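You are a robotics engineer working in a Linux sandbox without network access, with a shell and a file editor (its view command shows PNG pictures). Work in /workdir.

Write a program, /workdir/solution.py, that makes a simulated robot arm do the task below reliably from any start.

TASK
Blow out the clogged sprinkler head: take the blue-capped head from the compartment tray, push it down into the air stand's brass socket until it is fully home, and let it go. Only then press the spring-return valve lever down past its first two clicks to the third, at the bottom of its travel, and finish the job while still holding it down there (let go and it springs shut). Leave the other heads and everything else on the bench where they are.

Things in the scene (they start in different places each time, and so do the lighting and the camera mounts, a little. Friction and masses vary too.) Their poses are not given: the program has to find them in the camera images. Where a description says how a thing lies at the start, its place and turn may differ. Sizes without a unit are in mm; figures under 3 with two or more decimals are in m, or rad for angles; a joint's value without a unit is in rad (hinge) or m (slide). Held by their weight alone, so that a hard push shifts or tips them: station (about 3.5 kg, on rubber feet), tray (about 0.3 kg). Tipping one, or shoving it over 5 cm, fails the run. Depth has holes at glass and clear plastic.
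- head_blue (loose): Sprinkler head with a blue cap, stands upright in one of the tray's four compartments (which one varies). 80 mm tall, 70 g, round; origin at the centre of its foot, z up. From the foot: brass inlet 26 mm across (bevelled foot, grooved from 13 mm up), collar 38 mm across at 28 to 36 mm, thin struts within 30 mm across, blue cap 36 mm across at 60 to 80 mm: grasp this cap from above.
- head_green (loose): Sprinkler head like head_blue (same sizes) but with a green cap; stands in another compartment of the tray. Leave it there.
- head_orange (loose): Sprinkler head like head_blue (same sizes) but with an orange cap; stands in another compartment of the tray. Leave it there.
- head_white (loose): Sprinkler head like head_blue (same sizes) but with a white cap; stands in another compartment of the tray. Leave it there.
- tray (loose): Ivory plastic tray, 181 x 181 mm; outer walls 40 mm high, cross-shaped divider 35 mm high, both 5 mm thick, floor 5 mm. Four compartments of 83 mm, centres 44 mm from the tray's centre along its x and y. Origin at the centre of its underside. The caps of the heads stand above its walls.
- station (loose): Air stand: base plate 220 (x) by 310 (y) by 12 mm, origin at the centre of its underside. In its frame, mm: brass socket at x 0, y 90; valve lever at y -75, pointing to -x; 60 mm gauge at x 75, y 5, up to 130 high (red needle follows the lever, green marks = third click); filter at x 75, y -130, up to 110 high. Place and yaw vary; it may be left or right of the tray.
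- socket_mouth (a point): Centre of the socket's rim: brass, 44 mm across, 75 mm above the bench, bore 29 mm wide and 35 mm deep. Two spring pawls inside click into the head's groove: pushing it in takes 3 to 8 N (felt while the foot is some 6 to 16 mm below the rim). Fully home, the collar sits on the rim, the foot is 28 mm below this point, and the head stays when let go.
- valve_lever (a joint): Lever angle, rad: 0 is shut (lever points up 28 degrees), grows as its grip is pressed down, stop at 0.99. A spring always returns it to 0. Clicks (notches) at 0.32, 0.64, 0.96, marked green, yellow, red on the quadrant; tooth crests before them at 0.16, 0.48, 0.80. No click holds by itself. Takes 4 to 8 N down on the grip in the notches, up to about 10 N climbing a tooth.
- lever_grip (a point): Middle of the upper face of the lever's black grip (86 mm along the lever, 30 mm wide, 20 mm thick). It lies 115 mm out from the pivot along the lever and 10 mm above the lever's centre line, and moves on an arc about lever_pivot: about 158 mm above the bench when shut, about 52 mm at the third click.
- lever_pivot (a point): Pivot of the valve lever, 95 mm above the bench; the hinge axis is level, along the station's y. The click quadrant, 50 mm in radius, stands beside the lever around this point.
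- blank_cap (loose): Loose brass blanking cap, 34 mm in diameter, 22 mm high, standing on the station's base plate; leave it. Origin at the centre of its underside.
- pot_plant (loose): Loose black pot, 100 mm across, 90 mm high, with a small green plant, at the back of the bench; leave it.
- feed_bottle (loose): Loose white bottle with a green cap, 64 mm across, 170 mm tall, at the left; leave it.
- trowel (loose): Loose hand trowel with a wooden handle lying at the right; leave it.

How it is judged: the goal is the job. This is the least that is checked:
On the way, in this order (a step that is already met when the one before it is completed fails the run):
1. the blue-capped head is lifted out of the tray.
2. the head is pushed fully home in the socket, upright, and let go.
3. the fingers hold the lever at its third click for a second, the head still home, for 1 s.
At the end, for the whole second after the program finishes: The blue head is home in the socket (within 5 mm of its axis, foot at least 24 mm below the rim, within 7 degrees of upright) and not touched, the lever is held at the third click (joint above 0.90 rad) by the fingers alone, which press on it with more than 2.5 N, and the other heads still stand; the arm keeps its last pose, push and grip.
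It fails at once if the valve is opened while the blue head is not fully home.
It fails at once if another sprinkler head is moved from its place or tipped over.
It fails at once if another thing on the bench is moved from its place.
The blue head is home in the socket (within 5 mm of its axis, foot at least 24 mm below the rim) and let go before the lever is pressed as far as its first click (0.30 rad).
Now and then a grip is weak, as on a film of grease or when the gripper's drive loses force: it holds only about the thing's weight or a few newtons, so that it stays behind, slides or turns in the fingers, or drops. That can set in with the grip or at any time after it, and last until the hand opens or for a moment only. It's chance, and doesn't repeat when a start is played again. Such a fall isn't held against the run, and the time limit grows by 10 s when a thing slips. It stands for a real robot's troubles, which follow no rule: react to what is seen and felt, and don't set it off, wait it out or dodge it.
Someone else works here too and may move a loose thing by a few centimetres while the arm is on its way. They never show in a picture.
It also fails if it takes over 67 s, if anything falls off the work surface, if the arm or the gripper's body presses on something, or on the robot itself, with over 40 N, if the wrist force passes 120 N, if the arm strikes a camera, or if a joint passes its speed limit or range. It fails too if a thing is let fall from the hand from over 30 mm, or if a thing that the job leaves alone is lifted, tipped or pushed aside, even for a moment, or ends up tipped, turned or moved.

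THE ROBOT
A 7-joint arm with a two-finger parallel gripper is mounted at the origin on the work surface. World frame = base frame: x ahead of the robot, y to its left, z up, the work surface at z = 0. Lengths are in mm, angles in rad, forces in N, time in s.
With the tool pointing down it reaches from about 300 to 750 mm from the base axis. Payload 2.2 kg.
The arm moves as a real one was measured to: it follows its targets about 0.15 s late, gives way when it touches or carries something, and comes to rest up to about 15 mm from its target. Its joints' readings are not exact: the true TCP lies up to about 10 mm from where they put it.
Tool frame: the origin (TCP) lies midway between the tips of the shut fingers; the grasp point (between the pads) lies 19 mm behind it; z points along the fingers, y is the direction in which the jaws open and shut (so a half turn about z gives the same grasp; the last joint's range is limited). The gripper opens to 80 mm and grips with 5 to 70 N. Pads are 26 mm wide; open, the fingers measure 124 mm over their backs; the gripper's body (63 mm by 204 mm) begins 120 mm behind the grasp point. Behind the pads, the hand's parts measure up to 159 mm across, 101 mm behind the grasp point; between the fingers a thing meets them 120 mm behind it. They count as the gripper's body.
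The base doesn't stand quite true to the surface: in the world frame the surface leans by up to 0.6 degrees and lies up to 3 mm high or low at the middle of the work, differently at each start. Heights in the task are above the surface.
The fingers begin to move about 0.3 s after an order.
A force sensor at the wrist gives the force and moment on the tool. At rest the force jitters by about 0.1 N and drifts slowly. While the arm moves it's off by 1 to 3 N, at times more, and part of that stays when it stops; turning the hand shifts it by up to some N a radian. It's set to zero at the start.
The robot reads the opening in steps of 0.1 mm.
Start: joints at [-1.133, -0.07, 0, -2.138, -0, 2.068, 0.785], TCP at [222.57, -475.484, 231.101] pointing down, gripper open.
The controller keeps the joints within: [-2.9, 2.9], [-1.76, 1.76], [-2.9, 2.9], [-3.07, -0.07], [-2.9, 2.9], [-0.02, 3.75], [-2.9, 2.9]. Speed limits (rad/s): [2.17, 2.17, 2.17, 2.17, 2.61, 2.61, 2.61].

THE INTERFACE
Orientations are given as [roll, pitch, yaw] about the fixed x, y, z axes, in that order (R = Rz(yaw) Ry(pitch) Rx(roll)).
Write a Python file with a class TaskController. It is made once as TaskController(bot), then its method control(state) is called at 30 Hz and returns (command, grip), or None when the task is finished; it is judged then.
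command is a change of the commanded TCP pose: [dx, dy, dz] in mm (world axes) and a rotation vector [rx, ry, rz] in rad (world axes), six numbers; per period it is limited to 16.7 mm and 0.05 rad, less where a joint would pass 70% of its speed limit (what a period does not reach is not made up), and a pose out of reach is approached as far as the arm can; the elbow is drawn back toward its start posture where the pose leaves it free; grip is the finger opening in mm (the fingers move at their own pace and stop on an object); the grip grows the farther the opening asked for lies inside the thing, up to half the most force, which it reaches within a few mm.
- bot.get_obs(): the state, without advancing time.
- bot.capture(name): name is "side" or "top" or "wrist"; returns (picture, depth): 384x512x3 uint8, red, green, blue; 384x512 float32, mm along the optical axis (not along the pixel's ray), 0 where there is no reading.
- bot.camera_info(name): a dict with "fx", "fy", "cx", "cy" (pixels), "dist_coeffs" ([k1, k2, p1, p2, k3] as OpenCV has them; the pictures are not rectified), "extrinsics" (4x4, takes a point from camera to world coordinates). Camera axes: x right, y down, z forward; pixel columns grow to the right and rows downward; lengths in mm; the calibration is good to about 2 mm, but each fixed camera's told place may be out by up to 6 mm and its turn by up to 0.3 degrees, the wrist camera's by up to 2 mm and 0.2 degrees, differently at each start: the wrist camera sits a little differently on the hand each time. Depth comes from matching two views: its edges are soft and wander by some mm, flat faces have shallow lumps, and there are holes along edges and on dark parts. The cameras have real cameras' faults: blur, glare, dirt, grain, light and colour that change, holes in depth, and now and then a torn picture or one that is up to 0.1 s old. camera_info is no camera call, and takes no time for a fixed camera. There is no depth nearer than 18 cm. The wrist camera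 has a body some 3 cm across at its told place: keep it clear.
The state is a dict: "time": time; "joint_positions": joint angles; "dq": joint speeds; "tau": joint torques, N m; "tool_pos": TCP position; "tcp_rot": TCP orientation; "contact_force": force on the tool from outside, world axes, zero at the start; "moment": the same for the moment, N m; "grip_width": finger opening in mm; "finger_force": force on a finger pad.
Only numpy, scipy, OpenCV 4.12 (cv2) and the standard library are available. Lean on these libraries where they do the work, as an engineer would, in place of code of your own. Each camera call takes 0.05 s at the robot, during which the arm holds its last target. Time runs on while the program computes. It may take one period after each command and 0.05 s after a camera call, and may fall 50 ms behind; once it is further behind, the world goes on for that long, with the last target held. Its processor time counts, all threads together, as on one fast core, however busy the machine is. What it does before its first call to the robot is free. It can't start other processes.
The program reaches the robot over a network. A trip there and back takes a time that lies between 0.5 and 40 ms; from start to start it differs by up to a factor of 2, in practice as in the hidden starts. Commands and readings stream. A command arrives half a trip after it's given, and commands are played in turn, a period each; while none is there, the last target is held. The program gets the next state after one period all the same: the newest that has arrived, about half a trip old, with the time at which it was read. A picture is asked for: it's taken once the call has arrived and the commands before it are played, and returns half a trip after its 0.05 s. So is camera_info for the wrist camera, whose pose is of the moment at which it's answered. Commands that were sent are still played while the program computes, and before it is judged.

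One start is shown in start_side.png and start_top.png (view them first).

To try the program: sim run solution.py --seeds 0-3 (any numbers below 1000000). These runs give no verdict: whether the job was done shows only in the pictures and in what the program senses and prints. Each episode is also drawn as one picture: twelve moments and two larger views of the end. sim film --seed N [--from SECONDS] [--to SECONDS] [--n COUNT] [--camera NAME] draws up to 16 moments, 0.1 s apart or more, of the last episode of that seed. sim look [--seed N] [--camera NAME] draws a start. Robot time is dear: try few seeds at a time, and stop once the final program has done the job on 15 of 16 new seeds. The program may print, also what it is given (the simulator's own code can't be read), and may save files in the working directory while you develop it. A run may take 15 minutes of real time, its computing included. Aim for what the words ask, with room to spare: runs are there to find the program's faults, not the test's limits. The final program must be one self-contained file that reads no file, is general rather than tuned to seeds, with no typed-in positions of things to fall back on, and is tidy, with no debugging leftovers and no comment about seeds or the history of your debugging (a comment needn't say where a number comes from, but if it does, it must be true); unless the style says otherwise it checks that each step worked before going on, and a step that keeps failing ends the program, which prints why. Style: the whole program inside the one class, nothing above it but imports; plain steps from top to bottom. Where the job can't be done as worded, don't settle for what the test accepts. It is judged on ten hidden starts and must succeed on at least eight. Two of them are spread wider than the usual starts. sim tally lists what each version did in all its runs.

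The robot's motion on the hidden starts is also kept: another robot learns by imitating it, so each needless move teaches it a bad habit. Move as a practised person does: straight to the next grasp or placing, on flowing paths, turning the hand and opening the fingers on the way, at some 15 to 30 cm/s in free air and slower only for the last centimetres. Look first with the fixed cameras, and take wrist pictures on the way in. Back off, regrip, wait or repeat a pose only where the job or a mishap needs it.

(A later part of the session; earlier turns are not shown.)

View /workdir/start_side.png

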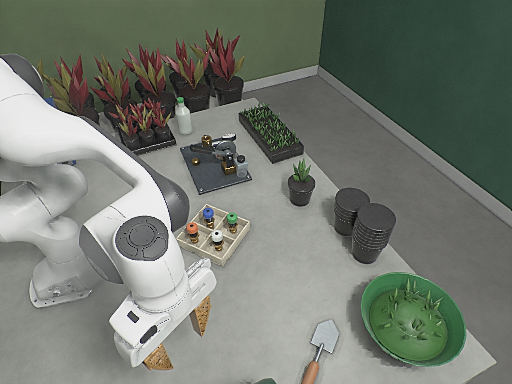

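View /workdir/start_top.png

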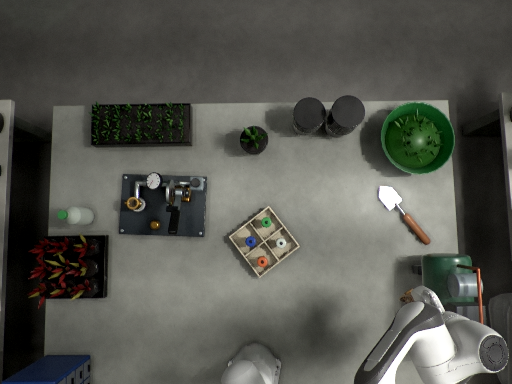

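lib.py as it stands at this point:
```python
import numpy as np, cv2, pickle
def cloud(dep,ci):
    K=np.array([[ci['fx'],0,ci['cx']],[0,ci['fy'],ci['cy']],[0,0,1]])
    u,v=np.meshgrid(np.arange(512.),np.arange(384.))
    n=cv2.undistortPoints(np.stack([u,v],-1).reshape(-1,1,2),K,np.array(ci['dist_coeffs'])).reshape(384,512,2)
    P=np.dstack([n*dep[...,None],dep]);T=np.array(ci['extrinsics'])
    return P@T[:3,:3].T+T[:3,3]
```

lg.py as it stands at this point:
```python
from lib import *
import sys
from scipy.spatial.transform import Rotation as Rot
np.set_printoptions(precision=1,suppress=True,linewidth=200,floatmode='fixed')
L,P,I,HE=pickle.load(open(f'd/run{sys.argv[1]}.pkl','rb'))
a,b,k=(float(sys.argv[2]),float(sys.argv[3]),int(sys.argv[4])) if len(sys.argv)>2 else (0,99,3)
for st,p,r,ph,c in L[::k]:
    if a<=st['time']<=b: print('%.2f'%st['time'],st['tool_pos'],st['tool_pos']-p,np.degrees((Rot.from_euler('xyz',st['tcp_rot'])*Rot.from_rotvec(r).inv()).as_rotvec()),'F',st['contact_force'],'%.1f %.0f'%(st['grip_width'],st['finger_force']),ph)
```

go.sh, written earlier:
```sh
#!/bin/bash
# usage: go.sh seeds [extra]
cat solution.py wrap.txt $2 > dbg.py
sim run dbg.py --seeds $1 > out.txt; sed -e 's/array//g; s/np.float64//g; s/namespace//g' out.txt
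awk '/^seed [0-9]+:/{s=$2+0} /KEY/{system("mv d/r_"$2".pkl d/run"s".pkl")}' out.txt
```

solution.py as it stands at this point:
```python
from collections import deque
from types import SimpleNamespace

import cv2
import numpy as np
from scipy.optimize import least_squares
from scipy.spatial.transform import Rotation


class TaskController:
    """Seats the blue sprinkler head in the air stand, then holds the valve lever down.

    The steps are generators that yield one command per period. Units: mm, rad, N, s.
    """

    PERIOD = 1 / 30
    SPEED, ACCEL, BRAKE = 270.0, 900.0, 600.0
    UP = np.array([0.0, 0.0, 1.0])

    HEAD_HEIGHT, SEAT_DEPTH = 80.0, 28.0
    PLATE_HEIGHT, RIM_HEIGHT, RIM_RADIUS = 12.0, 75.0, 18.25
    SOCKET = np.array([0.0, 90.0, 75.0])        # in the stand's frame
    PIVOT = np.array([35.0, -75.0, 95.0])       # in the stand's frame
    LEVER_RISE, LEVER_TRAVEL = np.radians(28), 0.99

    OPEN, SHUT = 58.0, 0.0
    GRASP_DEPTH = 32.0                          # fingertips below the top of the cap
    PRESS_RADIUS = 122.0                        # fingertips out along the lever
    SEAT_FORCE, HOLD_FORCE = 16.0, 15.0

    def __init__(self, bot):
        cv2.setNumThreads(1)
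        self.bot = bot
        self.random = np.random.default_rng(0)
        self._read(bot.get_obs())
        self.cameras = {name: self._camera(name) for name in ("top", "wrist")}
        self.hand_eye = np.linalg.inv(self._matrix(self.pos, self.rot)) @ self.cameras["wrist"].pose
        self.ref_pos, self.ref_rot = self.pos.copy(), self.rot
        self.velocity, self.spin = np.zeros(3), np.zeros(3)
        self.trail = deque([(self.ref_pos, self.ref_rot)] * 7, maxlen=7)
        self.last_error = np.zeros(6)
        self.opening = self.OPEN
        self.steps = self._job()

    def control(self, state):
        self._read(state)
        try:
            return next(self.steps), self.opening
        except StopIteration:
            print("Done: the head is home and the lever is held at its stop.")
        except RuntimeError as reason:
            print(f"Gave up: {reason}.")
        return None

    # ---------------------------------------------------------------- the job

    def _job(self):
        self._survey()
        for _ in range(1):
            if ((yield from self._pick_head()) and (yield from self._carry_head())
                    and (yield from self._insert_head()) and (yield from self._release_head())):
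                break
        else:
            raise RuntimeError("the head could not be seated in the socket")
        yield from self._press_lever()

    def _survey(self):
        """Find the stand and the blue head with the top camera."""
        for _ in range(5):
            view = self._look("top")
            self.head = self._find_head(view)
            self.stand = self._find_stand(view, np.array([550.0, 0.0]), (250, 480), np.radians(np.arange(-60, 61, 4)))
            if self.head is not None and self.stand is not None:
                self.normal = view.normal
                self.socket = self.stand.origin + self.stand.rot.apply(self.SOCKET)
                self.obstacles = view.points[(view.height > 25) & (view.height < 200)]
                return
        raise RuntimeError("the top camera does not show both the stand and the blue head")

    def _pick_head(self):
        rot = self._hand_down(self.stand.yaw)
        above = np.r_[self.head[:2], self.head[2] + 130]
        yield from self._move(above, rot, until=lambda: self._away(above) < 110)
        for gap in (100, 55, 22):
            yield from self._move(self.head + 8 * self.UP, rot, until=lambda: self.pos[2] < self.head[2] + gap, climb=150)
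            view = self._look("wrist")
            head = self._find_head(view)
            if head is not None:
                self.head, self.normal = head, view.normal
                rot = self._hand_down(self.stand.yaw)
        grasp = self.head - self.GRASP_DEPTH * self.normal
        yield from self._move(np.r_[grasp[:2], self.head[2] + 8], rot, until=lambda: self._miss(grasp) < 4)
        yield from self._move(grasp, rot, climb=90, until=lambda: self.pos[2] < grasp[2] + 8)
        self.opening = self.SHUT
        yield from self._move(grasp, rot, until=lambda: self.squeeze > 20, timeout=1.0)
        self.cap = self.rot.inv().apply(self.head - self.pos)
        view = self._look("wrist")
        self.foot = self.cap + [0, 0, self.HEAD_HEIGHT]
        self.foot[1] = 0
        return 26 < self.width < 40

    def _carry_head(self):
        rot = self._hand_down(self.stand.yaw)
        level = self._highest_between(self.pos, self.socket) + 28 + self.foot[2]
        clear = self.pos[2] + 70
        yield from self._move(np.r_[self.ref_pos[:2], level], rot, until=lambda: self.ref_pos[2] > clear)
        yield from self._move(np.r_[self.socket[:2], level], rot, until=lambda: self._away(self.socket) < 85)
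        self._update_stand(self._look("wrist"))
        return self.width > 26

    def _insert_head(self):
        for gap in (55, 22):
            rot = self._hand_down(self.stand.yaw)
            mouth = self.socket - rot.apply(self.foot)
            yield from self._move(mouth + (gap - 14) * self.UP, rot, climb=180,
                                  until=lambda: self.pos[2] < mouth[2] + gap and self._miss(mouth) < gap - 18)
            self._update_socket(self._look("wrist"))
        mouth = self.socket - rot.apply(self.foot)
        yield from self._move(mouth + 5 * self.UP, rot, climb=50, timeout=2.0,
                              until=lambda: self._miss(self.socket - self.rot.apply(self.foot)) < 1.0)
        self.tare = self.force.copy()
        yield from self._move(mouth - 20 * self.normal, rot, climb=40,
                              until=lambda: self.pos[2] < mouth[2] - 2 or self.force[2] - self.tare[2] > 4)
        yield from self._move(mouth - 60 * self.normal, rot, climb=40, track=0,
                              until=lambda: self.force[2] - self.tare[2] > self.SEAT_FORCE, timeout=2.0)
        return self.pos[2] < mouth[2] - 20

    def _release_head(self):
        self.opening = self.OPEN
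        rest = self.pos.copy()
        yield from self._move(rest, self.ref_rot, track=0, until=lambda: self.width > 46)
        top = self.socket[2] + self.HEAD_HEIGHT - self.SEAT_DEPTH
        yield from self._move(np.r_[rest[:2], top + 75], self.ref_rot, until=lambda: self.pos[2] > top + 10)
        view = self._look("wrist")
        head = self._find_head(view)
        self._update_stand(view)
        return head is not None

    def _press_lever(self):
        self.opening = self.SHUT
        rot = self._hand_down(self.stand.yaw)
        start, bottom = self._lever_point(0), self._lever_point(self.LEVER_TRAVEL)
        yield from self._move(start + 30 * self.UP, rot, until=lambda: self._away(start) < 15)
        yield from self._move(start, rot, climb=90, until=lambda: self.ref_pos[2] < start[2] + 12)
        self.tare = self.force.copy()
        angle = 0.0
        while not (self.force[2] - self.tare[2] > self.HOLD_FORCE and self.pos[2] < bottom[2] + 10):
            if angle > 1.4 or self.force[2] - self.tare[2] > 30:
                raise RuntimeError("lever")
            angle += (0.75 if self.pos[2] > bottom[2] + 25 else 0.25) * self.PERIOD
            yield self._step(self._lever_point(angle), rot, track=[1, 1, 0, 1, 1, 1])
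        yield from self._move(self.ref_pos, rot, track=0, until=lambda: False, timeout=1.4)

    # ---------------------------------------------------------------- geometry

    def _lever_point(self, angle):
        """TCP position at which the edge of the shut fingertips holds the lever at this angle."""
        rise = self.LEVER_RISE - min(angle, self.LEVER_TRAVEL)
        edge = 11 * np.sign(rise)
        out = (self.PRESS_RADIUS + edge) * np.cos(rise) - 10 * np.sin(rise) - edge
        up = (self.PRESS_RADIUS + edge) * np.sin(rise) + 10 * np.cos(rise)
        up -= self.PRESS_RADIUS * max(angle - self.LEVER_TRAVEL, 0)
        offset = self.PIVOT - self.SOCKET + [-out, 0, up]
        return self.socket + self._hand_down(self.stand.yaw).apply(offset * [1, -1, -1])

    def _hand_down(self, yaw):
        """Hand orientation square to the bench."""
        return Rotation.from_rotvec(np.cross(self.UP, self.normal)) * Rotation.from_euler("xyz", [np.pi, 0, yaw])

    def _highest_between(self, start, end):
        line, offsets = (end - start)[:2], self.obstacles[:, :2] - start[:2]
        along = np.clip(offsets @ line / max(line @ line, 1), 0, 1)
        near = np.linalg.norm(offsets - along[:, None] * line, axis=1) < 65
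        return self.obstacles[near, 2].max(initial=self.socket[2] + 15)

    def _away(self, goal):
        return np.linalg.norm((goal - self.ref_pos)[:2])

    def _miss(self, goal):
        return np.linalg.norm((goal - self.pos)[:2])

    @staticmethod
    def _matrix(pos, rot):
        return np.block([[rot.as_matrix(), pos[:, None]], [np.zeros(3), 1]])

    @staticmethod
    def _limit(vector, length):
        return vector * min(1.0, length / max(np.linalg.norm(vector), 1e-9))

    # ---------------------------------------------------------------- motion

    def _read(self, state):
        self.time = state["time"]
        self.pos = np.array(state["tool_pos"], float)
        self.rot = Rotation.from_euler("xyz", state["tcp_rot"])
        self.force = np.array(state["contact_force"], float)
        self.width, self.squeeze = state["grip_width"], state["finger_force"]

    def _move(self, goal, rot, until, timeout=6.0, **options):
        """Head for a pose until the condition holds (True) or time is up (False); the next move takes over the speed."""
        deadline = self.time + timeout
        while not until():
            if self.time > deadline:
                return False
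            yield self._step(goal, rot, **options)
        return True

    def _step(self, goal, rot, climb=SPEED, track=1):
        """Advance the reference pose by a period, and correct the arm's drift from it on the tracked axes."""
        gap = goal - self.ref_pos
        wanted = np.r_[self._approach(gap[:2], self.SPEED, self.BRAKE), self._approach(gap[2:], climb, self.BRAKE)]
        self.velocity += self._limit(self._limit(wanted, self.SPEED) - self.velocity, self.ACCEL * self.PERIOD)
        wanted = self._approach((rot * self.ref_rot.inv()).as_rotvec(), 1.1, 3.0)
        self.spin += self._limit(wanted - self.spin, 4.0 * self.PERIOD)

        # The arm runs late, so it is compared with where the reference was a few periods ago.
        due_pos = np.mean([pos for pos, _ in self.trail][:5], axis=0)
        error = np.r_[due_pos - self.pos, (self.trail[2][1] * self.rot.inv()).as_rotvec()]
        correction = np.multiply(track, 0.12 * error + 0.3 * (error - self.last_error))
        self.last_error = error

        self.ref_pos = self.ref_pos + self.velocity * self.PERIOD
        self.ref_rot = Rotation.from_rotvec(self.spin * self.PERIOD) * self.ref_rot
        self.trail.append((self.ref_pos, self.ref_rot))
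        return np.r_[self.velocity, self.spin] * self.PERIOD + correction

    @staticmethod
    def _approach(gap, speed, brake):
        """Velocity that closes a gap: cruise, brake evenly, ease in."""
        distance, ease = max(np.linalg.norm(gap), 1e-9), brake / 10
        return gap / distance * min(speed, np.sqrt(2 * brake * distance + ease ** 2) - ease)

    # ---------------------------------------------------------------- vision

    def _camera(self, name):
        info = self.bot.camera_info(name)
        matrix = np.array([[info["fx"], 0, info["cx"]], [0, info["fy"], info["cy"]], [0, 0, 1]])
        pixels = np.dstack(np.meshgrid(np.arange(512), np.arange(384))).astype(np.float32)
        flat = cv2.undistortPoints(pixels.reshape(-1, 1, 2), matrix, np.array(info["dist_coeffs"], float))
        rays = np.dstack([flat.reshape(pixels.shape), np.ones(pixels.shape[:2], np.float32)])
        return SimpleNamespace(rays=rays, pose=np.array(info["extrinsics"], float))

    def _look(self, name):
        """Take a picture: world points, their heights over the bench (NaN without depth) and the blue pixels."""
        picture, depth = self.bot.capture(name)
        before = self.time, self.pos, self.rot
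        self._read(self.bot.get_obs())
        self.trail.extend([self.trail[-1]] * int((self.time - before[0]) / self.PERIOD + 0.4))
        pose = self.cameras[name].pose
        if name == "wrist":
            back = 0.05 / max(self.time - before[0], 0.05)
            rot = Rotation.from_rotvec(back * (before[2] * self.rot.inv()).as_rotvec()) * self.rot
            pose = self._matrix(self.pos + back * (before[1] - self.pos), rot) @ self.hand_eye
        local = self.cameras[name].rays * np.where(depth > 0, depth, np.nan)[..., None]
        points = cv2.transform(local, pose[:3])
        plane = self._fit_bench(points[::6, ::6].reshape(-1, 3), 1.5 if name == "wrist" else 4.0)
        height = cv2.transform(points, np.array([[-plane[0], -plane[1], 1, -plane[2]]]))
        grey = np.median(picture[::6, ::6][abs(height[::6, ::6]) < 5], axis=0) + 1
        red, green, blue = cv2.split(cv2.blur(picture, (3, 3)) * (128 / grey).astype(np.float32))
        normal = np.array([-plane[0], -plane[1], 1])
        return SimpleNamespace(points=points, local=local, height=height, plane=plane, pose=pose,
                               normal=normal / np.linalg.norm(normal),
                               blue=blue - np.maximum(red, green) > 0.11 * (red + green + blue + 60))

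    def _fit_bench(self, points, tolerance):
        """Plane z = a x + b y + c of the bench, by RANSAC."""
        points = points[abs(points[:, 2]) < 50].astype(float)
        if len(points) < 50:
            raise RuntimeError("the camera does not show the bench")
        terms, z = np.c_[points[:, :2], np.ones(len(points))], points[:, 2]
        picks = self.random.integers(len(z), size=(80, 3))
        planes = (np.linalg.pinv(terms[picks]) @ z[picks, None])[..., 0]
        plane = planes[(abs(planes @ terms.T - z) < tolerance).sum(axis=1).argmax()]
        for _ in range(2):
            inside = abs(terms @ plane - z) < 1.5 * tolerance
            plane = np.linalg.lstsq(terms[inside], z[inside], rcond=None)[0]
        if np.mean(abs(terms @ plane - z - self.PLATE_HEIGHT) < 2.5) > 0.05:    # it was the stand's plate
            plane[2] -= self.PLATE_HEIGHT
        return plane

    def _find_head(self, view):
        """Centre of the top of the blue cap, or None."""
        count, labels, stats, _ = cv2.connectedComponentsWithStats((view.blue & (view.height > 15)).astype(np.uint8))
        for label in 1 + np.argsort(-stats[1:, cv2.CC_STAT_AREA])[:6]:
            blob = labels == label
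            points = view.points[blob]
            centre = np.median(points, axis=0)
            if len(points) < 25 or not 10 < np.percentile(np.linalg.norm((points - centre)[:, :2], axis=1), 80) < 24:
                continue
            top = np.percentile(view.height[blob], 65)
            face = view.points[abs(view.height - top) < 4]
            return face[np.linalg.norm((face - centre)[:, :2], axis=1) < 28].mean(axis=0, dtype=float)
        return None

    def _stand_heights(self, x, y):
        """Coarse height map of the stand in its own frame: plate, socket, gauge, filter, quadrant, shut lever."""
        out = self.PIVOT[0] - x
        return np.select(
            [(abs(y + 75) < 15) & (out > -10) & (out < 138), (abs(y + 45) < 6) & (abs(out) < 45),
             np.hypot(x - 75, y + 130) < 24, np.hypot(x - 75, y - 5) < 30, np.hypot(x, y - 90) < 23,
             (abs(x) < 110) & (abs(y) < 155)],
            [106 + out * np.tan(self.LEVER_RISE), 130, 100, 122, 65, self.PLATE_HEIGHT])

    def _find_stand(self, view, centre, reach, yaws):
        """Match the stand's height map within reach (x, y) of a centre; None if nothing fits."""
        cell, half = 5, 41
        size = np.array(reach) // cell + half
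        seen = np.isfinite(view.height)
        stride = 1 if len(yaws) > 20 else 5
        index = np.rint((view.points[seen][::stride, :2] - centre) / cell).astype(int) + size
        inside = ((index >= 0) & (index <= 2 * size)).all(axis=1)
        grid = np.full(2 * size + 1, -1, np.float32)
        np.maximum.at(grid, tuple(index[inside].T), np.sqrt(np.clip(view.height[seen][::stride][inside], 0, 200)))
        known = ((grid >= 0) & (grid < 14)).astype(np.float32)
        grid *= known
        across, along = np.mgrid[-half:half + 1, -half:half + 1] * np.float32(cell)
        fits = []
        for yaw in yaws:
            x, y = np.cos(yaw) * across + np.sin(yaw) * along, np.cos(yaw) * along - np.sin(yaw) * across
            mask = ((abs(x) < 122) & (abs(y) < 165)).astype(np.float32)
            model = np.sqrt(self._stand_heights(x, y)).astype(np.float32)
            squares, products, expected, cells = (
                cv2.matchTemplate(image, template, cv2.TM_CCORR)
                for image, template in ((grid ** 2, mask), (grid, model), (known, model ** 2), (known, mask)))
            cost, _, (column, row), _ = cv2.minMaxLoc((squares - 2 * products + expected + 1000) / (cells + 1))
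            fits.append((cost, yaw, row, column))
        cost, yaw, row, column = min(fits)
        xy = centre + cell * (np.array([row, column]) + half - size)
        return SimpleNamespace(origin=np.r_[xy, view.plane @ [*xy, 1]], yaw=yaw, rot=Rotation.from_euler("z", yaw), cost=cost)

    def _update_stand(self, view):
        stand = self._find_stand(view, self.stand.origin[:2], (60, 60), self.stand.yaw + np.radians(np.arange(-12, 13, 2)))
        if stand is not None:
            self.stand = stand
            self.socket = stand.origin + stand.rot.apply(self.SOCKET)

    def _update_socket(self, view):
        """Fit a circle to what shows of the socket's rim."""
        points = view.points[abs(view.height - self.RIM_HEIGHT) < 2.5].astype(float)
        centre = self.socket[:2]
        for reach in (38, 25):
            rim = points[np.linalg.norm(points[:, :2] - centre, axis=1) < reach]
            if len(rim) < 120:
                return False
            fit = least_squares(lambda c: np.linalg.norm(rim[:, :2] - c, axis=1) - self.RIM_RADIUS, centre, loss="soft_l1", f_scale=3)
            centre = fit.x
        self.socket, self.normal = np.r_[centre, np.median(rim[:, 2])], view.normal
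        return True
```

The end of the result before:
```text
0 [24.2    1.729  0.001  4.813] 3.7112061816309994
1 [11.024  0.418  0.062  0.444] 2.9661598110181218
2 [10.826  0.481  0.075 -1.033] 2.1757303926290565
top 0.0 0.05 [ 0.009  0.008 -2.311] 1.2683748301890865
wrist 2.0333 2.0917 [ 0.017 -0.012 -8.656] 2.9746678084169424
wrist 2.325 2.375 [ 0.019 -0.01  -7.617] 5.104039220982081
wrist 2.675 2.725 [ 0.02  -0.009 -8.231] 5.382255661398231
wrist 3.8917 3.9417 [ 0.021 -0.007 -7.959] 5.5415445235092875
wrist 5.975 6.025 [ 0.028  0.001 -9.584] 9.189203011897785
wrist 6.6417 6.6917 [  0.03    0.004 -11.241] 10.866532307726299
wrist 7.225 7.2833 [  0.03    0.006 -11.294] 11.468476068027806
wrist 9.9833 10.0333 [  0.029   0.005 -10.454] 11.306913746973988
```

```bash
cd /workdir; cat > v5.py <<'E'
from lib import *
from scipy import ndimage as ni
np.set_printoptions(precision=2,suppress=True,linewidth=200)
L,P,I,HE=pickle.load(open('d/run7.pkl','rb'))
ci=dict(I['wrist'],extrinsics=HE);rays=cloud(np.ones((384,512)),ci)-HE[:3,3]
for n,t0,t1,(im,dep),pose,pl in P[4:8]:
    Q=cloud(dep,ci);f=cv2.blur(im,(3,3)).astype(float)
    m=(f[...,2]-f[...,:2].max(2))/(f.sum(2)+60)>.13;m=ni.binary_fill_holes(m)
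    r=rays[m].mean(0);c=HE[:3,3]+r*(-23-HE[2,3])/r[2]
    k=(dep>0)&(abs(Q[...,1])<8)&(abs(Q[...,0])<40)
    print(t0,m.sum(),c,[ (z,int((k&(abs(Q[...,2]-z)<4)).sum()),round(float(np.median(Q[k&(abs(Q[...,2]-z)<4)][:,0])),1)) for z in range(-14,66,8) if (k&(abs(Q[...,2]-z)<4)).any()])
L,P=pickle.load(open('d/probe2.pkl','rb'))
(im,dep),ci,*_=P[5];Q=cloud(dep,ci)[dep>0];Q=Q-[628.9,310.3,82.9];t=np.radians(1.57);Q=Q@np.array([[np.cos(t),0,-np.sin(t)],[0,1,0],[np.sin(t),0,np.cos(t)]])
y=np.radians(-7.5);Q=Q@np.array([[np.cos(y),-np.sin(y),0],[np.sin(y),np.cos(y),0],[0,0,1]])+[0,90,75]-[35,-75,95]
e=np.radians(28);r=-Q[:,0]*np.cos(e)+Q[:,2]*np.sin(e);n=Q[:,0]*np.sin(e)+Q[:,2]*np.cos(e)
for a in range(10,160,10):
    k=(abs(r-a)<5)&(abs(n-7)<10)&(abs(Q[:,1])<24)
    if k.any():print(a,k.sum(),np.percentile(Q[k,1],[2,50,98]),np.median(n[k]))
E
python3 v5.py
```

```text
3.8917 3941 [ -6.66  -0.96 -23.  ] [(-14, 27, 9.9), (-6, 26, 8.3), (2, 31, 6.3), (10, 494, 9.9), (18, 103, 33.9), (26, 56, 37.7), (34, 58, 27.8), (42, 201, 14.6), (50, 594, 16.5)]
5.975 4174 [ -6.42  -1.2  -23.  ] [(-14, 24, 10.1), (-6, 24, 8.8), (2, 35, 6.0), (10, 288, 7.6), (18, 31, 10.1), (26, 16, 8.3), (34, 21, 6.2), (42, 14, 5.5), (50, 2, 3.9), (58, 5, 0.9)]
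6.6417 4242 [ -6.35  -1.09 -23.  ] [(-14, 24, 10.4), (-6, 30, 8.2), (2, 30, 5.9), (10, 296, 7.5), (18, 30, 10.0), (26, 19, 7.9), (34, 18, 6.0), (42, 14, 5.4), (50, 8, 2.9), (58, 4, 2.3)]
7.225 4228 [ -6.38  -1.09 -23.  ] [(-14, 21, 10.1), (-6, 18, 8.9), (2, 28, 6.3), (10, 297, 7.6), (18, 34, 9.9), (26, 14, 8.0), (34, 21, 6.4), (42, 20, 5.1), (50, 221, 10.5), (58, 80, 13.4)]
10 589 [-22.19  -1.3   21.19] 11.326903641825613
20 302 [-21.5    1.27  22.24] 6.756391562118472
30 252 [-9.51  1.28 10.96] 6.818559388433262
40 255 [-8.31  1.57 10.81] 6.736686050994837
50 270 [-9.35  1.66 11.21] 6.712885734838162
60 376 [-8.22  6.21 23.22] 7.667405026613357
70 410 [-8.27  8.69 23.23] 7.751536002494927
80 378 [-11.36   2.69  15.52] 11.163193151319206
90 264 [-12.32  -1.64  15.14] 11.645750787827403
100 7 [-11.4   -8.63  -5.23] 13.139707970870383
130 1 [18.36 18.36 18.36] 10.39252055626369
140 27 [16.08 16.64 17.73] 6.324148740030715
150 78 [12.39 15.51 17.12] 9.274686821323538
```

```bash
cd /workdir; cat > v6.py <<'E'
from lib import *
np.set_printoptions(precision=1,suppress=True,linewidth=200)
L,P,I,HE=pickle.load(open('d/run7.pkl','rb'))
ci=dict(I['wrist'],extrinsics=HE);rays=cloud(np.ones((384,512)),ci)-HE[:3,3]
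n,t0,t1,(im,dep),pose,pl=P[6];Q=cloud(dep,ci)
for v in list(range(184,214))+list(range(238,246))+list(range(260,268))+list(range(277,285)):
    u=268 if v<230 else 274;r=rays[v,u]
    print(v,im[v,u],'z %.0f'%Q[v,u,2],np.array([HE[0,3]+r[0]*(z-HE[2,3])/r[2] for z in (-33,-13,19,44)]))
E
python3 v6.py
```

```text
184 [67 72 70] z 107 [36.9 32.6 25.5 20.1]
185 [69 73 69] z 108 [36.5 32.  24.9 19.3]
186 [70 73 67] z 110 [36.  31.5 24.3 18.6]
187 [79 80 71] z 113 [35.5 30.9 23.6 17.9]
188 [95 95 82] z 116 [35.  30.4 23.  17.2]
189 [103 102  87] z 118 [34.6 29.9 22.4 16.5]
190 [104 103  87] z 115 [34.1 29.3 21.7 15.8]
191 [104 103  85] z 115 [33.6 28.8 21.1 15. ]
192 [104 102  84] z 112 [33.1 28.2 20.4 14.3]
193 [104 102  82] z 109 [32.7 27.7 19.8 13.6]
194 [104 101  79] z 106 [32.2 27.2 19.1 12.9]
195 [104 100  76] z 103 [31.7 26.6 18.5 12.2]
196 [106 101  72] z 102 [31.2 26.1 17.9 11.4]
197 [111 104  70] z 100 [30.7 25.5 17.2 10.7]
198 [118 109  69] z 100 [30.2 25.  16.6 10. ]
199 [143 133  85] z 100 [29.8 24.4 15.9  9.3]
200 [162 151  96] z 99 [29.3 23.9 15.3  8.5]
201 [173 161 101] z 99 [28.8 23.3 14.6  7.8]
202 [179 167 108] z 97 [28.3 22.8 14.   7.1]
203 [172 161 112] z -186 [27.8 22.2 13.3  6.3]
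204 [120 112  79] z 54 [27.3 21.7 12.7  5.6]
205 [104  96  69] z 42 [26.8 21.1 12.   4.9]
206 [104  95  68] z 34 [26.4 20.6 11.4  4.1]
207 [108  99  71] z 24 [25.9 20.  10.7  3.4]
208 [106  96  67] z 16 [25.4 19.5 10.   2.7]
209 [106  96  62] z 14 [24.9 18.9  9.4  1.9]
210 [133 122  75] z 12 [24.4 18.4  8.7  1.2]
211 [237 225 164] z 10 [23.9 17.8  8.1  0.4]
212 [162 150  89] z 11 [23.4 17.3  7.4 -0.3]
213 [152 140  85] z 11 [22.9 16.7  6.7 -1. ]
238 [150 183 255] z -186 [ 10.4   2.5 -10.1 -19.9]
239 [ 94 126 206] z -186 [  9.8   1.9 -10.8 -20.7]
240 [ 71 103 189] z -186 [  9.3   1.3 -11.5 -21.5]
241 [ 75 107 190] z -186 [  8.8   0.8 -12.2 -22.2]
242 [ 99 130 209] z -186 [  8.3   0.2 -12.8 -23. ]
243 [ 84 115 197] z -186 [  7.8  -0.4 -13.5 -23.8]
244 [ 69 102 187] z -186 [  7.3  -1.  -14.2 -24.6]
245 [ 59  93 181] z -186 [  6.8  -1.6 -14.9 -25.3]
260 [72 83 95] z -186 [ -1.1 -10.4 -25.4 -37.1]
261 [56 64 69] z -186 [ -1.6 -11.  -26.1 -37.9]
262 [56 63 68] z -186 [ -2.1 -11.6 -26.8 -38.7]
263 [56 63 68] z -186 [ -2.6 -12.2 -27.5 -39.5]
264 [55 63 67] z -186 [ -3.2 -12.8 -28.2 -40.3]
265 [55 62 67] z -186 [ -3.7 -13.4 -28.9 -41.1]
266 [55 62 67] z -186 [ -4.2 -14.  -29.7 -41.9]
267 [54 62 66] z -186 [ -4.8 -14.6 -30.4 -42.7]
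277 [54 61 66] z -186 [-10.1 -20.7 -37.5 -50.7]
278 [54 61 66] z -186 [-10.7 -21.3 -38.3 -51.5]
279 [53 61 67] z -186 [-11.2 -21.9 -39.  -52.4]
280 [51 60 75] z -186 [-11.7 -22.5 -39.7 -53.2]
281 [44 58 99] z -186 [-12.3 -23.1 -40.4 -54. ]
282 [ 58  82 149] z -186 [-12.8 -23.7 -41.2 -54.8]
283 [ 60  91 171] z -186 [-13.4 -24.3 -41.9 -55.6]
284 [ 58  91 174] z -186 [-13.9 -24.9 -42.6 -56.4]
```

```bash
cd /workdir; cat > solution.py <<'E'
from collections import deque
from types import SimpleNamespace

import cv2
import numpy as np
from scipy.optimize import least_squares
from scipy.spatial.transform import Rotation


class TaskController:
    """Seats the blue sprinkler head in the air stand, then holds the valve lever down.

    The steps are generators that yield one command per period. A step raises LookupError
    when the head is not where it should be (it is then found and picked again), and
    RuntimeError when the job cannot go on. Units: mm, rad, N, s.
    """

    PERIOD, EXPOSURE = 1 / 30, 0.05
    SPEED, ACCEL, BRAKE = 250.0, 700.0, 450.0
    UP = np.array([0.0, 0.0, 1.0])

    CAP_MIDDLE, CAP_TOP, SEAT_DEPTH = 70.0, 80.0, 28.0      # from the head's foot
    PLATE_HEIGHT, RIM_HEIGHT, RIM_RADIUS = 12.0, 75.0, 18.25
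    SOCKET = np.array([0.0, 90.0, 75.0])                    # in the stand's frame
    PIVOT = np.array([35.0, -75.0, 95.0])                   # in the stand's frame
    LEVER_RISE, LEVER_TRAVEL = np.radians(28), 0.99

    OPEN, SHUT, EMPTY = 58.0, 0.0, 20.0                     # finger openings
    GRASP_DEPTH = 22.0                                      # fingertips past the middle of the cap
    PRESS_RADIUS = 122.0                                    # fingertips out along the lever
    SEAT_FORCE, HOLD_FORCE = 15.0, 15.0
    TRAVEL_HEIGHT = 215.0

    def __init__(self, bot):
        cv2.setNumThreads(1)
        self.bot = bot
        self.random = np.random.default_rng(0)
        self.level = Rotation.identity()        # squares the hand's reported orientation with the bench
        self._read(bot.get_obs())
        self.cameras = {name: self._camera(name) for name in ("top", "wrist")}
        self.hand_eye = np.linalg.inv(self._matrix(self.pos, self.rot)) @ self.cameras["wrist"].pose
        self.ref_pos, self.ref_rot = self.pos.copy(), self.rot
        self.velocity, self.spin = np.zeros(3), np.zeros(3)
        self.sent = deque([np.zeros(7)], maxlen=30)     # time and size of the latest reference steps
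        self.owed = 0.0                                 # time lost to a picture, made up by the next step
        self.opening = self.OPEN
        self.hold = None                                # how the head sits in the fingers
        self.steps = self._job()

    def control(self, state):
        self._read(state)
        try:
            return next(self.steps), self.opening
        except StopIteration:
            print("Done: the head is home and the lever is held at its stop.")
        except RuntimeError as reason:
            print(f"Gave up: {reason}.")
        return None

    # ---------------------------------------------------------------- the job

    def _job(self):
        self._survey()
        for _ in range(5):
            try:
                yield from self._pick_head()
                if not self._in_socket():
                    yield from self._carry_head()
                    yield from self._enter_socket()
                yield from self._push_home()
                yield from self._release_head()
                break
            except LookupError as mishap:
                print(f"{self.time:.1f} s: {mishap}.")
                yield from self._find_head_again()
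        else:
            raise RuntimeError("the head was not seated in five tries")
        yield from self._press_lever()

    def _survey(self):
        """Find the stand and the blue head with the top camera."""
        for _ in range(5):
            view = self._look("top")
            self.head = self._find_head(view)
            found = self._find_stand(view, view.eye[:2], (320, 500), np.radians(np.arange(-60, 61, 4)))
            if self.head and found:
                self.obstacles = view.points[(view.height > 25) & (view.height < 200)]
                return
        raise RuntimeError("the top camera does not show both the stand and the blue head")

    def _pick_head(self):
        """Come down over the cap, correcting from wrist pictures on the way, and grip it."""
        rot = self._hand_down(self.stand_yaw)
        above = np.r_[self.head.cap[:2], self._level_for(self.head.cap, 0)]
        yield from self._move(above, rot, until=lambda: self._way_down_is_clear(self.head.cap, 120))
        for gap, climb in ((110, 160), (70, 130), (38, 90)):
            grasp = self.head.cap - self.GRASP_DEPTH * self.UP
            yield from self._move(grasp, rot, climb=climb, until=lambda: self.pos[2] < self.head.cap[2] + gap)
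            view = yield from self._glance()
            self.head = self._find_head(view) or self.head
        grasp = self.head.cap - self.GRASP_DEPTH * self.UP
        yield from self._move(self.head.cap + 20 * self.UP, rot, until=lambda: self._miss(grasp) < 6)
        self.tare = self.force
        yield from self._move(grasp, rot, climb=80, until=lambda: self.pos[2] < grasp[2] + 12 or self._push() > 8)
        if self._push() > 8:
            raise LookupError("the fingers met something on the way to the cap")
        self.opening = self.SHUT
        yield from self._move(grasp, rot, until=lambda: self.squeeze > 25 and self.width < 40, timeout=0.9)
        self._measure_grasp(self._look("wrist"))

    def _carry_head(self):
        """Lift the head clear of the others and bring it over the socket."""
        rot = self._hand_down(self.stand_yaw)
        level = self._level_for(self.socket, self._foot()[2])
        clear = min(self.pos[2] + 72, level - 10)
        yield from self._move(np.r_[self.ref_pos[:2], level], self.ref_rot, until=lambda: self.ref_pos[2] > clear)
        yield from self._move(np.r_[self.socket[:2], level], rot, until=lambda: self._away(self.socket) < 55)
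        view = yield from self._glance()
        self._update_hold(view)
        if not self._update_socket(view):
            self._update_stand(view)

    def _enter_socket(self):
        """Line the foot up with the bore and lower it in; if it lands on the rim, lift it and try beside."""
        for nudge in (0, 0, 4, -4, 8, -8):
            seen = False
            for gap, climb in ((45, 130), (24, 60)):
                goal, rot = self._pose_for_foot(self.socket + (gap - 22) * self.UP)
                yield from self._move(goal + 8 * self.UP, rot, climb=climb, until=lambda: self._miss(goal) < gap / 3)
                yield from self._move(goal, rot, climb=climb, until=lambda: self._foot_depth() > -gap)
                view = yield from self._glance()
                self._update_hold(view)
                seen |= self._update_socket(view) or (self._update_stand(view) and self._update_socket(view))
            mouth, rot = self._pose_for_foot(self.socket + rot.apply([nudge, 0, 0]))
            if seen:
                yield from self._move(mouth + 4 * self.UP, rot, climb=45, until=lambda: self._miss(mouth) < 1.5, timeout=1.5)
                self.tare = self.force
                yield from self._move(mouth - 25 * self.UP, rot, climb=40,
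                                      until=lambda: self._foot_depth() > 3 or self._push() > 4, timeout=2.0)
                yield from self._move(mouth - 25 * self.UP, rot, climb=30, soft=True,
                                      until=lambda: self._foot_depth() > 7 or self._push() > 11, timeout=1.0)
                if self._foot_depth() > 5:
                    return
            print(f"{self.time:.1f} s: the foot did not find the bore.")
            yield from self._move(mouth + 30 * self.UP, rot, until=lambda: self._foot_depth() < -24)
        raise RuntimeError("the head does not go into the socket")

    def _push_home(self):
        """Push the head past the pawls until its collar stops on the rim."""
        home, _ = self._pose_for_foot(self.socket - self.SEAT_DEPTH * self.UP)
        pushes = deque([0.0], maxlen=3)
        deadline = self.time + 3
        while min(pushes) < self.SEAT_FORCE - 2 and self.pos[2] > home[2] - 10 and self.time < deadline:
            yield self._step(self.ref_pos - 20 * self.UP, self.ref_rot, climb=40, soft=True)
            pushes.append(self._push())

    def _release_head(self):
        """Ease off, let go, and check on the way up that the head is home."""
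        self.opening, self.hold = self.OPEN, None
        yield from self._move(self.pos, self.ref_rot, soft=True, until=lambda: self.width > 42)
        above = np.r_[self.ref_pos[:2], self._lever_point(0)[2] + 30]
        yield from self._move(above, self.ref_rot, climb=170, until=lambda: self.pos[2] > self.socket[2] + 58)
        for _ in range(3):
            view = yield from self._glance()
            head = self._find_head(view)
            if head and abs(head.height - (self.RIM_HEIGHT - self.SEAT_DEPTH + self.CAP_MIDDLE)) < 3:
                return
        raise LookupError("the head is not home")

    def _find_head_again(self):
        self.opening, self.hold = self.OPEN, None
        above = np.r_[self.pos[:2], max(self.pos[2], self.head.cap[2] + 70)]
        yield from self._move(above, self.ref_rot, until=lambda: self.width > 54 and abs(self.pos[2] - above[2]) < 8)
        self.head = self._find_head(self._look("wrist")) or self._find_head(self._look("top"))
        if not self.head:
            raise RuntimeError("the blue head is nowhere to be seen")

    def _press_lever(self):
        """Press the grip down along its arc with the shut fingertips and hold it against the stop."""
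        self.opening = self.SHUT
        for _ in range(3):
            rot, start = self._hand_down(self.stand_yaw), self._lever_point(0)
            yield from self._move(start + 30 * self.UP, rot, until=lambda: self._away(start) < 25)
            yield from self._move(start + 15 * self.UP, rot, climb=50, until=lambda: self._miss(start) < 8)
            view = yield from self._glance()
            if not self._update_lever(view) and self._update_stand(view):
                self._update_lever(view)
            start, stop = self._lever_point(0), self._lever_point(self.LEVER_TRAVEL)
            yield from self._move(start + 8 * self.UP, rot, climb=60, until=lambda: self._miss(start) < 5)
            self.tare = self.force

            dip = self.LEVER_TRAVEL - self.LEVER_RISE
            normal = self._stand_axes().apply([-np.sin(dip), 0, np.cos(dip)])
            angle = held = 0.0
            while angle < 1.35 and self._push(normal) < 35 and self.pos[2] > stop[2] - 18:
                rate = 0.75 if angle < 0.95 else np.clip(0.035 * (self.HOLD_FORCE - self._push(normal)), -0.1, 0.3)
                angle += rate * self.PERIOD
                yield self._step(self._lever_point(angle), rot, soft=True)
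                at_stop = self.pos[2] < stop[2] + 7 and self._push(normal) > self.HOLD_FORCE - 3
                held = held + self.PERIOD if at_stop else 0.0
                if held > 1.3:
                    return
            print(f"{self.time:.1f} s: the lever did not reach its stop.")
            yield from self._move(start + 30 * self.UP, rot, climb=150, until=lambda: self.pos[2] > start[2] + 20)
        raise RuntimeError("the lever could not be held at its third click")

    # ---------------------------------------------------------------- geometry

    def _stand_axes(self):
        return Rotation.from_euler("z", self.stand_yaw)

    def _lever_point(self, angle):
        """TCP position at which an edge of the shut fingertips holds the lever at this angle."""
        rise = self.LEVER_RISE - angle
        edge = 10 * np.sign(rise)
        out = (self.PRESS_RADIUS + edge) * np.cos(rise) - 10 * np.sin(rise) - edge
        up = (self.PRESS_RADIUS + edge) * np.sin(rise) + 10 * np.cos(rise)
        return self.pivot + self._stand_axes().apply([-out, 0, up])

    @staticmethod
    def _hand_down(yaw, lean=0.0):
        """Hand orientation with the fingers down, leant about the jaws' axis toward the camera's side."""
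        return Rotation.from_euler("ZXY", [yaw, np.pi, -lean])

    def _foot(self):
        """The held head's foot in the tool frame."""
        return self.hold.cap + self.CAP_MIDDLE * np.array([np.sin(self.hold.turn), 0, np.cos(self.hold.turn)])

    def _pose_for_foot(self, place):
        """Hand pose that holds the head upright with its foot at a place."""
        rot = self._hand_down(self.stand_yaw, self.hold.turn)
        return place - rot.apply(self._foot()), rot

    def _foot_depth(self):
        return self.socket[2] - (self.pos + self.rot.apply(self._foot()))[2]

    def _in_socket(self):
        offset = self.head.cap - self.socket
        return np.linalg.norm(offset[:2]) < 8 and 30 < offset[2] < self.CAP_MIDDLE

    def _highest_on_way(self, goal):
        line, offsets = (goal - self.ref_pos)[:2], self.obstacles[:, :2] - self.ref_pos[:2]
        along = np.clip(offsets @ line / max(line @ line, 1), 0, 1)
        near = np.linalg.norm(offsets - along[:, None] * line, axis=1) < 65
        return self.obstacles[near, 2].max(initial=goal[2] + 15)

    def _level_for(self, goal, overhang):
        """TCP height at which something hanging below the fingertips clears all on the way to a goal."""
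        return min(self._highest_on_way(goal) + 35, self.TRAVEL_HEIGHT) + overhang

    def _way_down_is_clear(self, goal, distance):
        away = self._away(goal)
        return away < 15 or (away < distance and self._highest_on_way(goal) < goal[2] + 30)

    def _away(self, goal):
        return np.linalg.norm((goal - self.ref_pos)[:2])

    def _miss(self, goal):
        return np.linalg.norm((goal - self.pos)[:2])

    @staticmethod
    def _matrix(pos, rot):
        return np.block([[rot.as_matrix(), pos[:, None]], [np.zeros(3), 1]])

    @staticmethod
    def _limit(vector, length):
        return vector * min(1.0, length / max(np.linalg.norm(vector), 1e-9))

    # ---------------------------------------------------------------- motion

    def _read(self, state):
        self.time = state["time"]
        self.pos = np.array(state["tool_pos"], float)
        self.rot = self.level * Rotation.from_euler("xyz", state["tcp_rot"])
        self.force = np.array(state["contact_force"], float)
        self.width, self.squeeze = state["grip_width"], state["finger_force"]

    def _push(self, direction=UP):
        """Force on the tool along a direction since the last tare."""
        return (self.force - self.tare) @ direction

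    def _move(self, goal, rot, until, timeout=6.0, **options):
        """Head for a pose until a condition holds or time is up; the next move takes over the speed."""
        deadline = self.time + timeout
        while not until() and self.time < deadline:
            yield self._step(goal, rot, **options)

    def _step(self, goal, rot, climb=SPEED, soft=False):
        """Advance the reference pose by a period. Unless soft (in contact), correct the arm's drift from it."""
        if self.hold and self.width < self.EMPTY:
            raise LookupError("the head slipped out of the fingers")
        gap = goal - self.ref_pos
        wanted = np.r_[self._approach(gap[:2], self.SPEED, self.BRAKE), self._approach(gap[2:], climb, self.BRAKE)]
        self.velocity += self._limit(self._limit(wanted, self.SPEED) - self.velocity, self.ACCEL * self.PERIOD)
        wanted = self._approach((rot * self.ref_rot.inv()).as_rotvec(), 1.0, 2.0)
        self.spin += self._limit(wanted - self.spin, 3.0 * self.PERIOD)
        correction = 0.0 if soft else 0.1 * self._drift()
        duration, self.owed = self.PERIOD + self.owed, 0.0
        return self._advance(duration) + correction

    @staticmethod
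    def _approach(gap, speed, brake):
        """Velocity that closes a gap: cruise, brake evenly, ease in."""
        distance, ease = max(np.linalg.norm(gap), 1e-9), brake / 10
        return gap / distance * min(speed, np.sqrt(2 * brake * distance + ease ** 2) - ease)

    def _advance(self, duration):
        step = np.r_[self.velocity, self.spin] * duration
        self.ref_pos = self.ref_pos + step[:3]
        self.ref_rot = Rotation.from_rotvec(step[3:]) * self.ref_rot
        self.sent.append(np.r_[self.time, step])
        return step

    def _drift(self):
        """How far the arm is behind the reference, beyond its lag as a delayed, damped spring."""
        sent = np.array(self.sent)
        age = np.maximum(self.time - sent[:, 0] - 0.075, 0)
        lag = (np.exp(-6 * age) * (np.cos(9 * age) + 6 / 9 * np.sin(9 * age))) @ sent[:, 1:]
        return np.r_[self.ref_pos - self.pos, (self.ref_rot * self.rot.inv()).as_rotvec()] - lag

    def _glance(self):
        """Take a wrist picture on the move; longer steps before and after it bridge the pause."""
        self.owed = self.EXPOSURE / 2
        yield self._advance(self.PERIOD + self.owed)
        return self._look("wrist")

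    # ---------------------------------------------------------------- vision

    def _camera(self, name):
        info = self.bot.camera_info(name)
        matrix = np.array([[info["fx"], 0, info["cx"]], [0, info["fy"], info["cy"]], [0, 0, 1]])
        pixels = np.dstack(np.meshgrid(np.arange(512), np.arange(384))).astype(np.float32)
        flat = cv2.undistortPoints(pixels.reshape(-1, 1, 2), matrix, np.array(info["dist_coeffs"], float))
        rays = np.dstack([flat.reshape(pixels.shape), np.ones(pixels.shape[:2], np.float32)])
        return SimpleNamespace(rays=rays, pose=np.array(info["extrinsics"], float))

    def _look(self, name):
        """Take a picture. Per pixel: ray, world point and height over the bench (NaN without depth), colour masks."""
        picture, depth = self.bot.capture(name)
        depth = np.where(depth > 0, depth, np.nan)
        time, pos, rot = self.time, self.pos, self.rot
        self._read(self.bot.get_obs())
        camera = self.cameras[name]
        local = camera.rays * depth[..., None]
        if name == "wrist":
            pos = self.pos + (pos - self.pos) * self.EXPOSURE / max(self.time - time, self.EXPOSURE)
            plane = self._fit_bench(local, self._matrix(pos, rot) @ self.hand_eye, 1.5)
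            square = Rotation.from_rotvec([-plane[1], plane[0], 0])
            self.level, self.rot = square * self.level, square * self.rot
            pose, plane = self._matrix(pos, square * rot) @ self.hand_eye, np.array([0, 0, plane @ [*pos[:2], 1]])
        else:
            pose, plane = camera.pose, self._fit_bench(local, camera.pose, 4.0)
        points = cv2.transform(local, pose[:3])
        height = cv2.transform(points, np.array([[-plane[0], -plane[1], 1, -plane[2]]]))
        grey = np.median(picture[::6, ::6][abs(height[::6, ::6]) < 5], axis=0) + 1
        red, green, blue = cv2.split(cv2.blur(picture, (3, 3)) * (128 / grey).astype(np.float32))
        light = red + green + blue + 60
        return SimpleNamespace(points=points, height=height, plane=plane, pose=pose, eye=pose[:3, 3],
                               rays=cv2.transform(camera.rays, pose[:3, :3]),
                               blue=blue - np.maximum(red, green) > 0.11 * light,
                               brass=np.minimum(red, green) - blue > 0.07 * light)

    def _fit_bench(self, local, pose, tolerance):
        """Plane z = a x + b y + c of the bench, by RANSAC."""
        points = local[::6, ::6].reshape(-1, 3) @ pose[:3, :3].T + pose[:3, 3]
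        points = points[abs(points[:, 2]) < 60]
        if len(points) < 50:
            raise RuntimeError("the camera does not show the bench")
        terms, z = np.c_[points[:, :2], np.ones(len(points))], points[:, 2]
        picks = self.random.integers(len(z), size=(120, 3))
        planes = (np.linalg.pinv(terms[picks]) @ z[picks, None])[..., 0]
        plane = planes[(abs(planes @ terms.T - z) < tolerance).sum(axis=1).argmax()]
        for _ in range(2):
            inside = abs(terms @ plane - z) < 1.5 * tolerance
            plane = np.linalg.lstsq(terms[inside], z[inside], rcond=None)[0]
        if np.mean(abs(terms @ plane - z - self.PLATE_HEIGHT) < 2.5) > 0.05:    # it was the stand's plate
            plane[2] -= self.PLATE_HEIGHT
        return plane

    @staticmethod
    def _blue_blobs(view):
        """Masks of the largest blue patches, filled to their convex outlines."""
        outlines, _ = cv2.findContours(view.blue.astype(np.uint8), cv2.RETR_EXTERNAL, cv2.CHAIN_APPROX_SIMPLE)
        for outline in sorted(outlines, key=cv2.contourArea, reverse=True)[:8]:
            yield cv2.fillConvexPoly(np.zeros(view.blue.shape, np.uint8), cv2.convexHull(outline), 1) > 0

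    @staticmethod
    def _at_level(view, rays, z):
        """Where rays of a view meet a level plane."""
        return view.eye + rays * ((z - view.eye[2]) / rays[..., 2:])

    def _find_head(self, view):
        """The middle of the blue cap and its height over the bench, or None."""
        for blob in self._blue_blobs(view):
            solid = blob & (view.height > 12) & (view.height < 190)
            points = view.points[solid]
            if len(points) < max(25, blob.sum() / 2):
                continue
            if 11 < np.percentile(np.linalg.norm((points - points.mean(axis=0))[:, :2], axis=1), 80) < 22:
                rise = self.CAP_TOP - self.CAP_MIDDLE
                cap = self._at_level(view, view.rays[blob].mean(axis=0), np.percentile(points[:, 2], 60) - rise)
                return SimpleNamespace(cap=cap, height=cap[2] - view.plane @ [*cap[:2], 1])
        return None

    def _held_cap_ray(self, view):
        """Direction in which the wrist camera sees the cap between the fingers, or None."""
        blob = next(self._blue_blobs(view), None)
        return view.rays[blob].mean(axis=0) if blob is not None and blob.sum() > 1800 else None

    def _measure_grasp(self, view):
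        """Note where the cap sits in the fingers, while the head still stands at a known height."""
        ray = self._held_cap_ray(view)
        if self.width < self.EMPTY or ray is None:
            raise LookupError("the fingers missed the cap")
        cap = self._at_level(view, ray, view.plane[2] + self.head.height)
        self.hold = SimpleNamespace(cap=self.rot.inv().apply(cap - self.pos), turn=0.0)

    def _update_hold(self, view):
        """Follow the cap if it has slid along the fingers."""
        ray = self._held_cap_ray(view)
        if ray is not None:
            eye, ray = self.hand_eye[:3, 3], self.hand_eye[:3, :3] @ view.pose[:3, :3].T @ ray
            self.hold.cap = eye + ray * (self.hold.cap[0] - eye[0]) / ray[0]

    def _stand_heights(self, x, y):
        """Coarse height map of the stand in its own frame: shut lever, quadrant, filter, gauge, socket, plate."""
        out = self.PIVOT[0] - x
        return np.select(
            [(abs(y + 75) < 15) & (out > -10) & (out < 138), (abs(y + 45) < 6) & (abs(out) < 45),
             np.hypot(x - 75, y + 130) < 24, np.hypot(x - 75, y - 5) < 30, np.hypot(x, y - 90) < 23,
             (abs(x) < 110) & (abs(y) < 155)],
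            [106 + out * np.tan(self.LEVER_RISE), 130, 100, 122, 65, self.PLATE_HEIGHT])

    def _find_stand(self, view, centre, reach, yaws):
        """Match the stand's height map within reach (x, y) of a centre, and place its socket and pivot."""
        cell, half = 5, 41
        size = np.array(reach) // cell + half
        seen = abs(view.height - 85) < 105
        index = np.rint((view.points[seen][:, :2] - centre) / cell).astype(int) + size
        inside = ((index >= 0) & (index <= 2 * size)).all(axis=1)
        grid = np.full(2 * size + 1, -1, np.float32)
        np.maximum.at(grid, tuple(index[inside].T), np.sqrt(np.maximum(view.height[seen][inside], 0)))
        known = (grid >= 0).astype(np.float32)
        grid *= known
        ahead, left = np.mgrid[-half:half + 1, -half:half + 1] * cell
        fits = []
        for yaw in yaws:
            x, y = np.cos(yaw) * ahead + np.sin(yaw) * left, np.cos(yaw) * left - np.sin(yaw) * ahead
            mask = ((abs(x) < 122) & (abs(y) < 165)).astype(np.float32)
            model = np.sqrt(self._stand_heights(x, y)).astype(np.float32)
            squares, products, expected, cells = (
                cv2.matchTemplate(image, template, cv2.TM_CCORR)
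                for image, template in ((grid ** 2, mask), (grid, model), (known, model ** 2), (known, mask)))
            cost, _, (column, row), _ = cv2.minMaxLoc((squares - 2 * products + expected + 2000) / (cells + 1))
            fits.append((cost, yaw, row, column))
        cost, yaw, row, column = min(fits)
        self.cost = cost
        if cost > 10:
            return False
        xy = centre + cell * (np.array([row, column]) + half - size)
        self.stand_yaw = yaw
        self.socket, self.pivot = np.r_[xy, view.plane @ [*xy, 1]] + self._stand_axes().apply([self.SOCKET, self.PIVOT])
        return True

    def _update_stand(self, view):
        """Find the stand again near its last place."""
        origin = self.socket - self._stand_axes().apply(self.SOCKET)
        return self._find_stand(view, origin[:2], (70, 70), self.stand_yaw + np.radians(np.arange(-16, 17, 4)))

    def _update_socket(self, view):
        """Fit a circle to what shows of the socket's rim."""
        at_rim = abs(view.height - self.RIM_HEIGHT) < 2.5
        points = view.points[at_rim].astype(float)
        points = points[np.linalg.norm((points - self.socket)[:, :2], axis=1) < 65]
        if len(points) < 150:
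            return False
        centre = np.median(points[:, :2], axis=0)
        for reach in (36, 24):
            rim = points[np.linalg.norm(points[:, :2] - centre, axis=1) < reach]
            if len(rim) < 150:
                return False
            fit = least_squares(lambda c: np.linalg.norm(rim[:, :2] - c, axis=1) - self.RIM_RADIUS, centre,
                                loss="soft_l1", f_scale=3)
            centre = fit.x
        if np.mean(abs(fit.fun) < 5) < 0.85 or np.ptp(rim, axis=0).max() < 36:
            return False
        socket = np.r_[centre, np.median(rim[:, 2])]
        self.socket, self.pivot = socket, self.pivot + socket - self.socket
        return True

    def _update_lever(self, view):
        """Correct the pivot's place from the upper face of the shut lever's grip."""
        axes = self._stand_axes() * Rotation.from_euler("y", self.LEVER_RISE)
        pivot = np.r_[self.pivot[:2], view.plane[2] + self.PIVOT[2]]
        points = axes.inv().apply(view.points[abs(view.height - 152) < 7] - pivot)
        points = points[(abs(points[:, 1]) < 28) & (abs(points[:, 2] - 10) < 7)]
        if len(points) < 150:
            return False
        right, left = np.percentile(points[:, 1], [3, 97])
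        if not 24 < left - right < 34:
            return False
        ahead = (np.median(points[:, 2]) - 10) / np.sin(self.LEVER_RISE)
        self.pivot = pivot + self._stand_axes().apply([ahead, (left + right) / 2, 0])
        return True
E
python3 - <<'E'
s=open('/workdir/solution.py').read()
s=s.replace("self._level_for(self.head.cap, 0)]","min(self.ref_pos[2], self.TRAVEL_HEIGHT)]")
open('/workdir/solution.py','w').write(s)
w=open('/workdir/wrap.txt').read()
w=w[:w.index("_tr('_find_head'")]+'''_tr('_find_head',lambda s,r:r and [np.round(x,2) for x in vars(r).values()])
_tr('_find_stand',lambda s,r:(r,round(getattr(s,'cost',0),1),r and (s.socket,round(float(np.degrees(s.stand_yaw))))))
_tr('_update_socket',lambda s,r:(r,s.socket,s.pivot))
_tr('_update_lever',lambda s,r:(r,s.pivot,s._lever_point(.99)))
_tr('_update_hold',lambda s,r:s.hold)
_tr('_measure_grasp',lambda s,r:(s.hold,s.rot.inv().apply(s.head.cap-s.pos)))
'''
w=w.replace("print('KEY',k)","print('KEY',k,s.pos,s.force)")
open('/workdir/wrap.txt','w').write(w)
E
./go.sh 0-3; python3 lg.py 0
```

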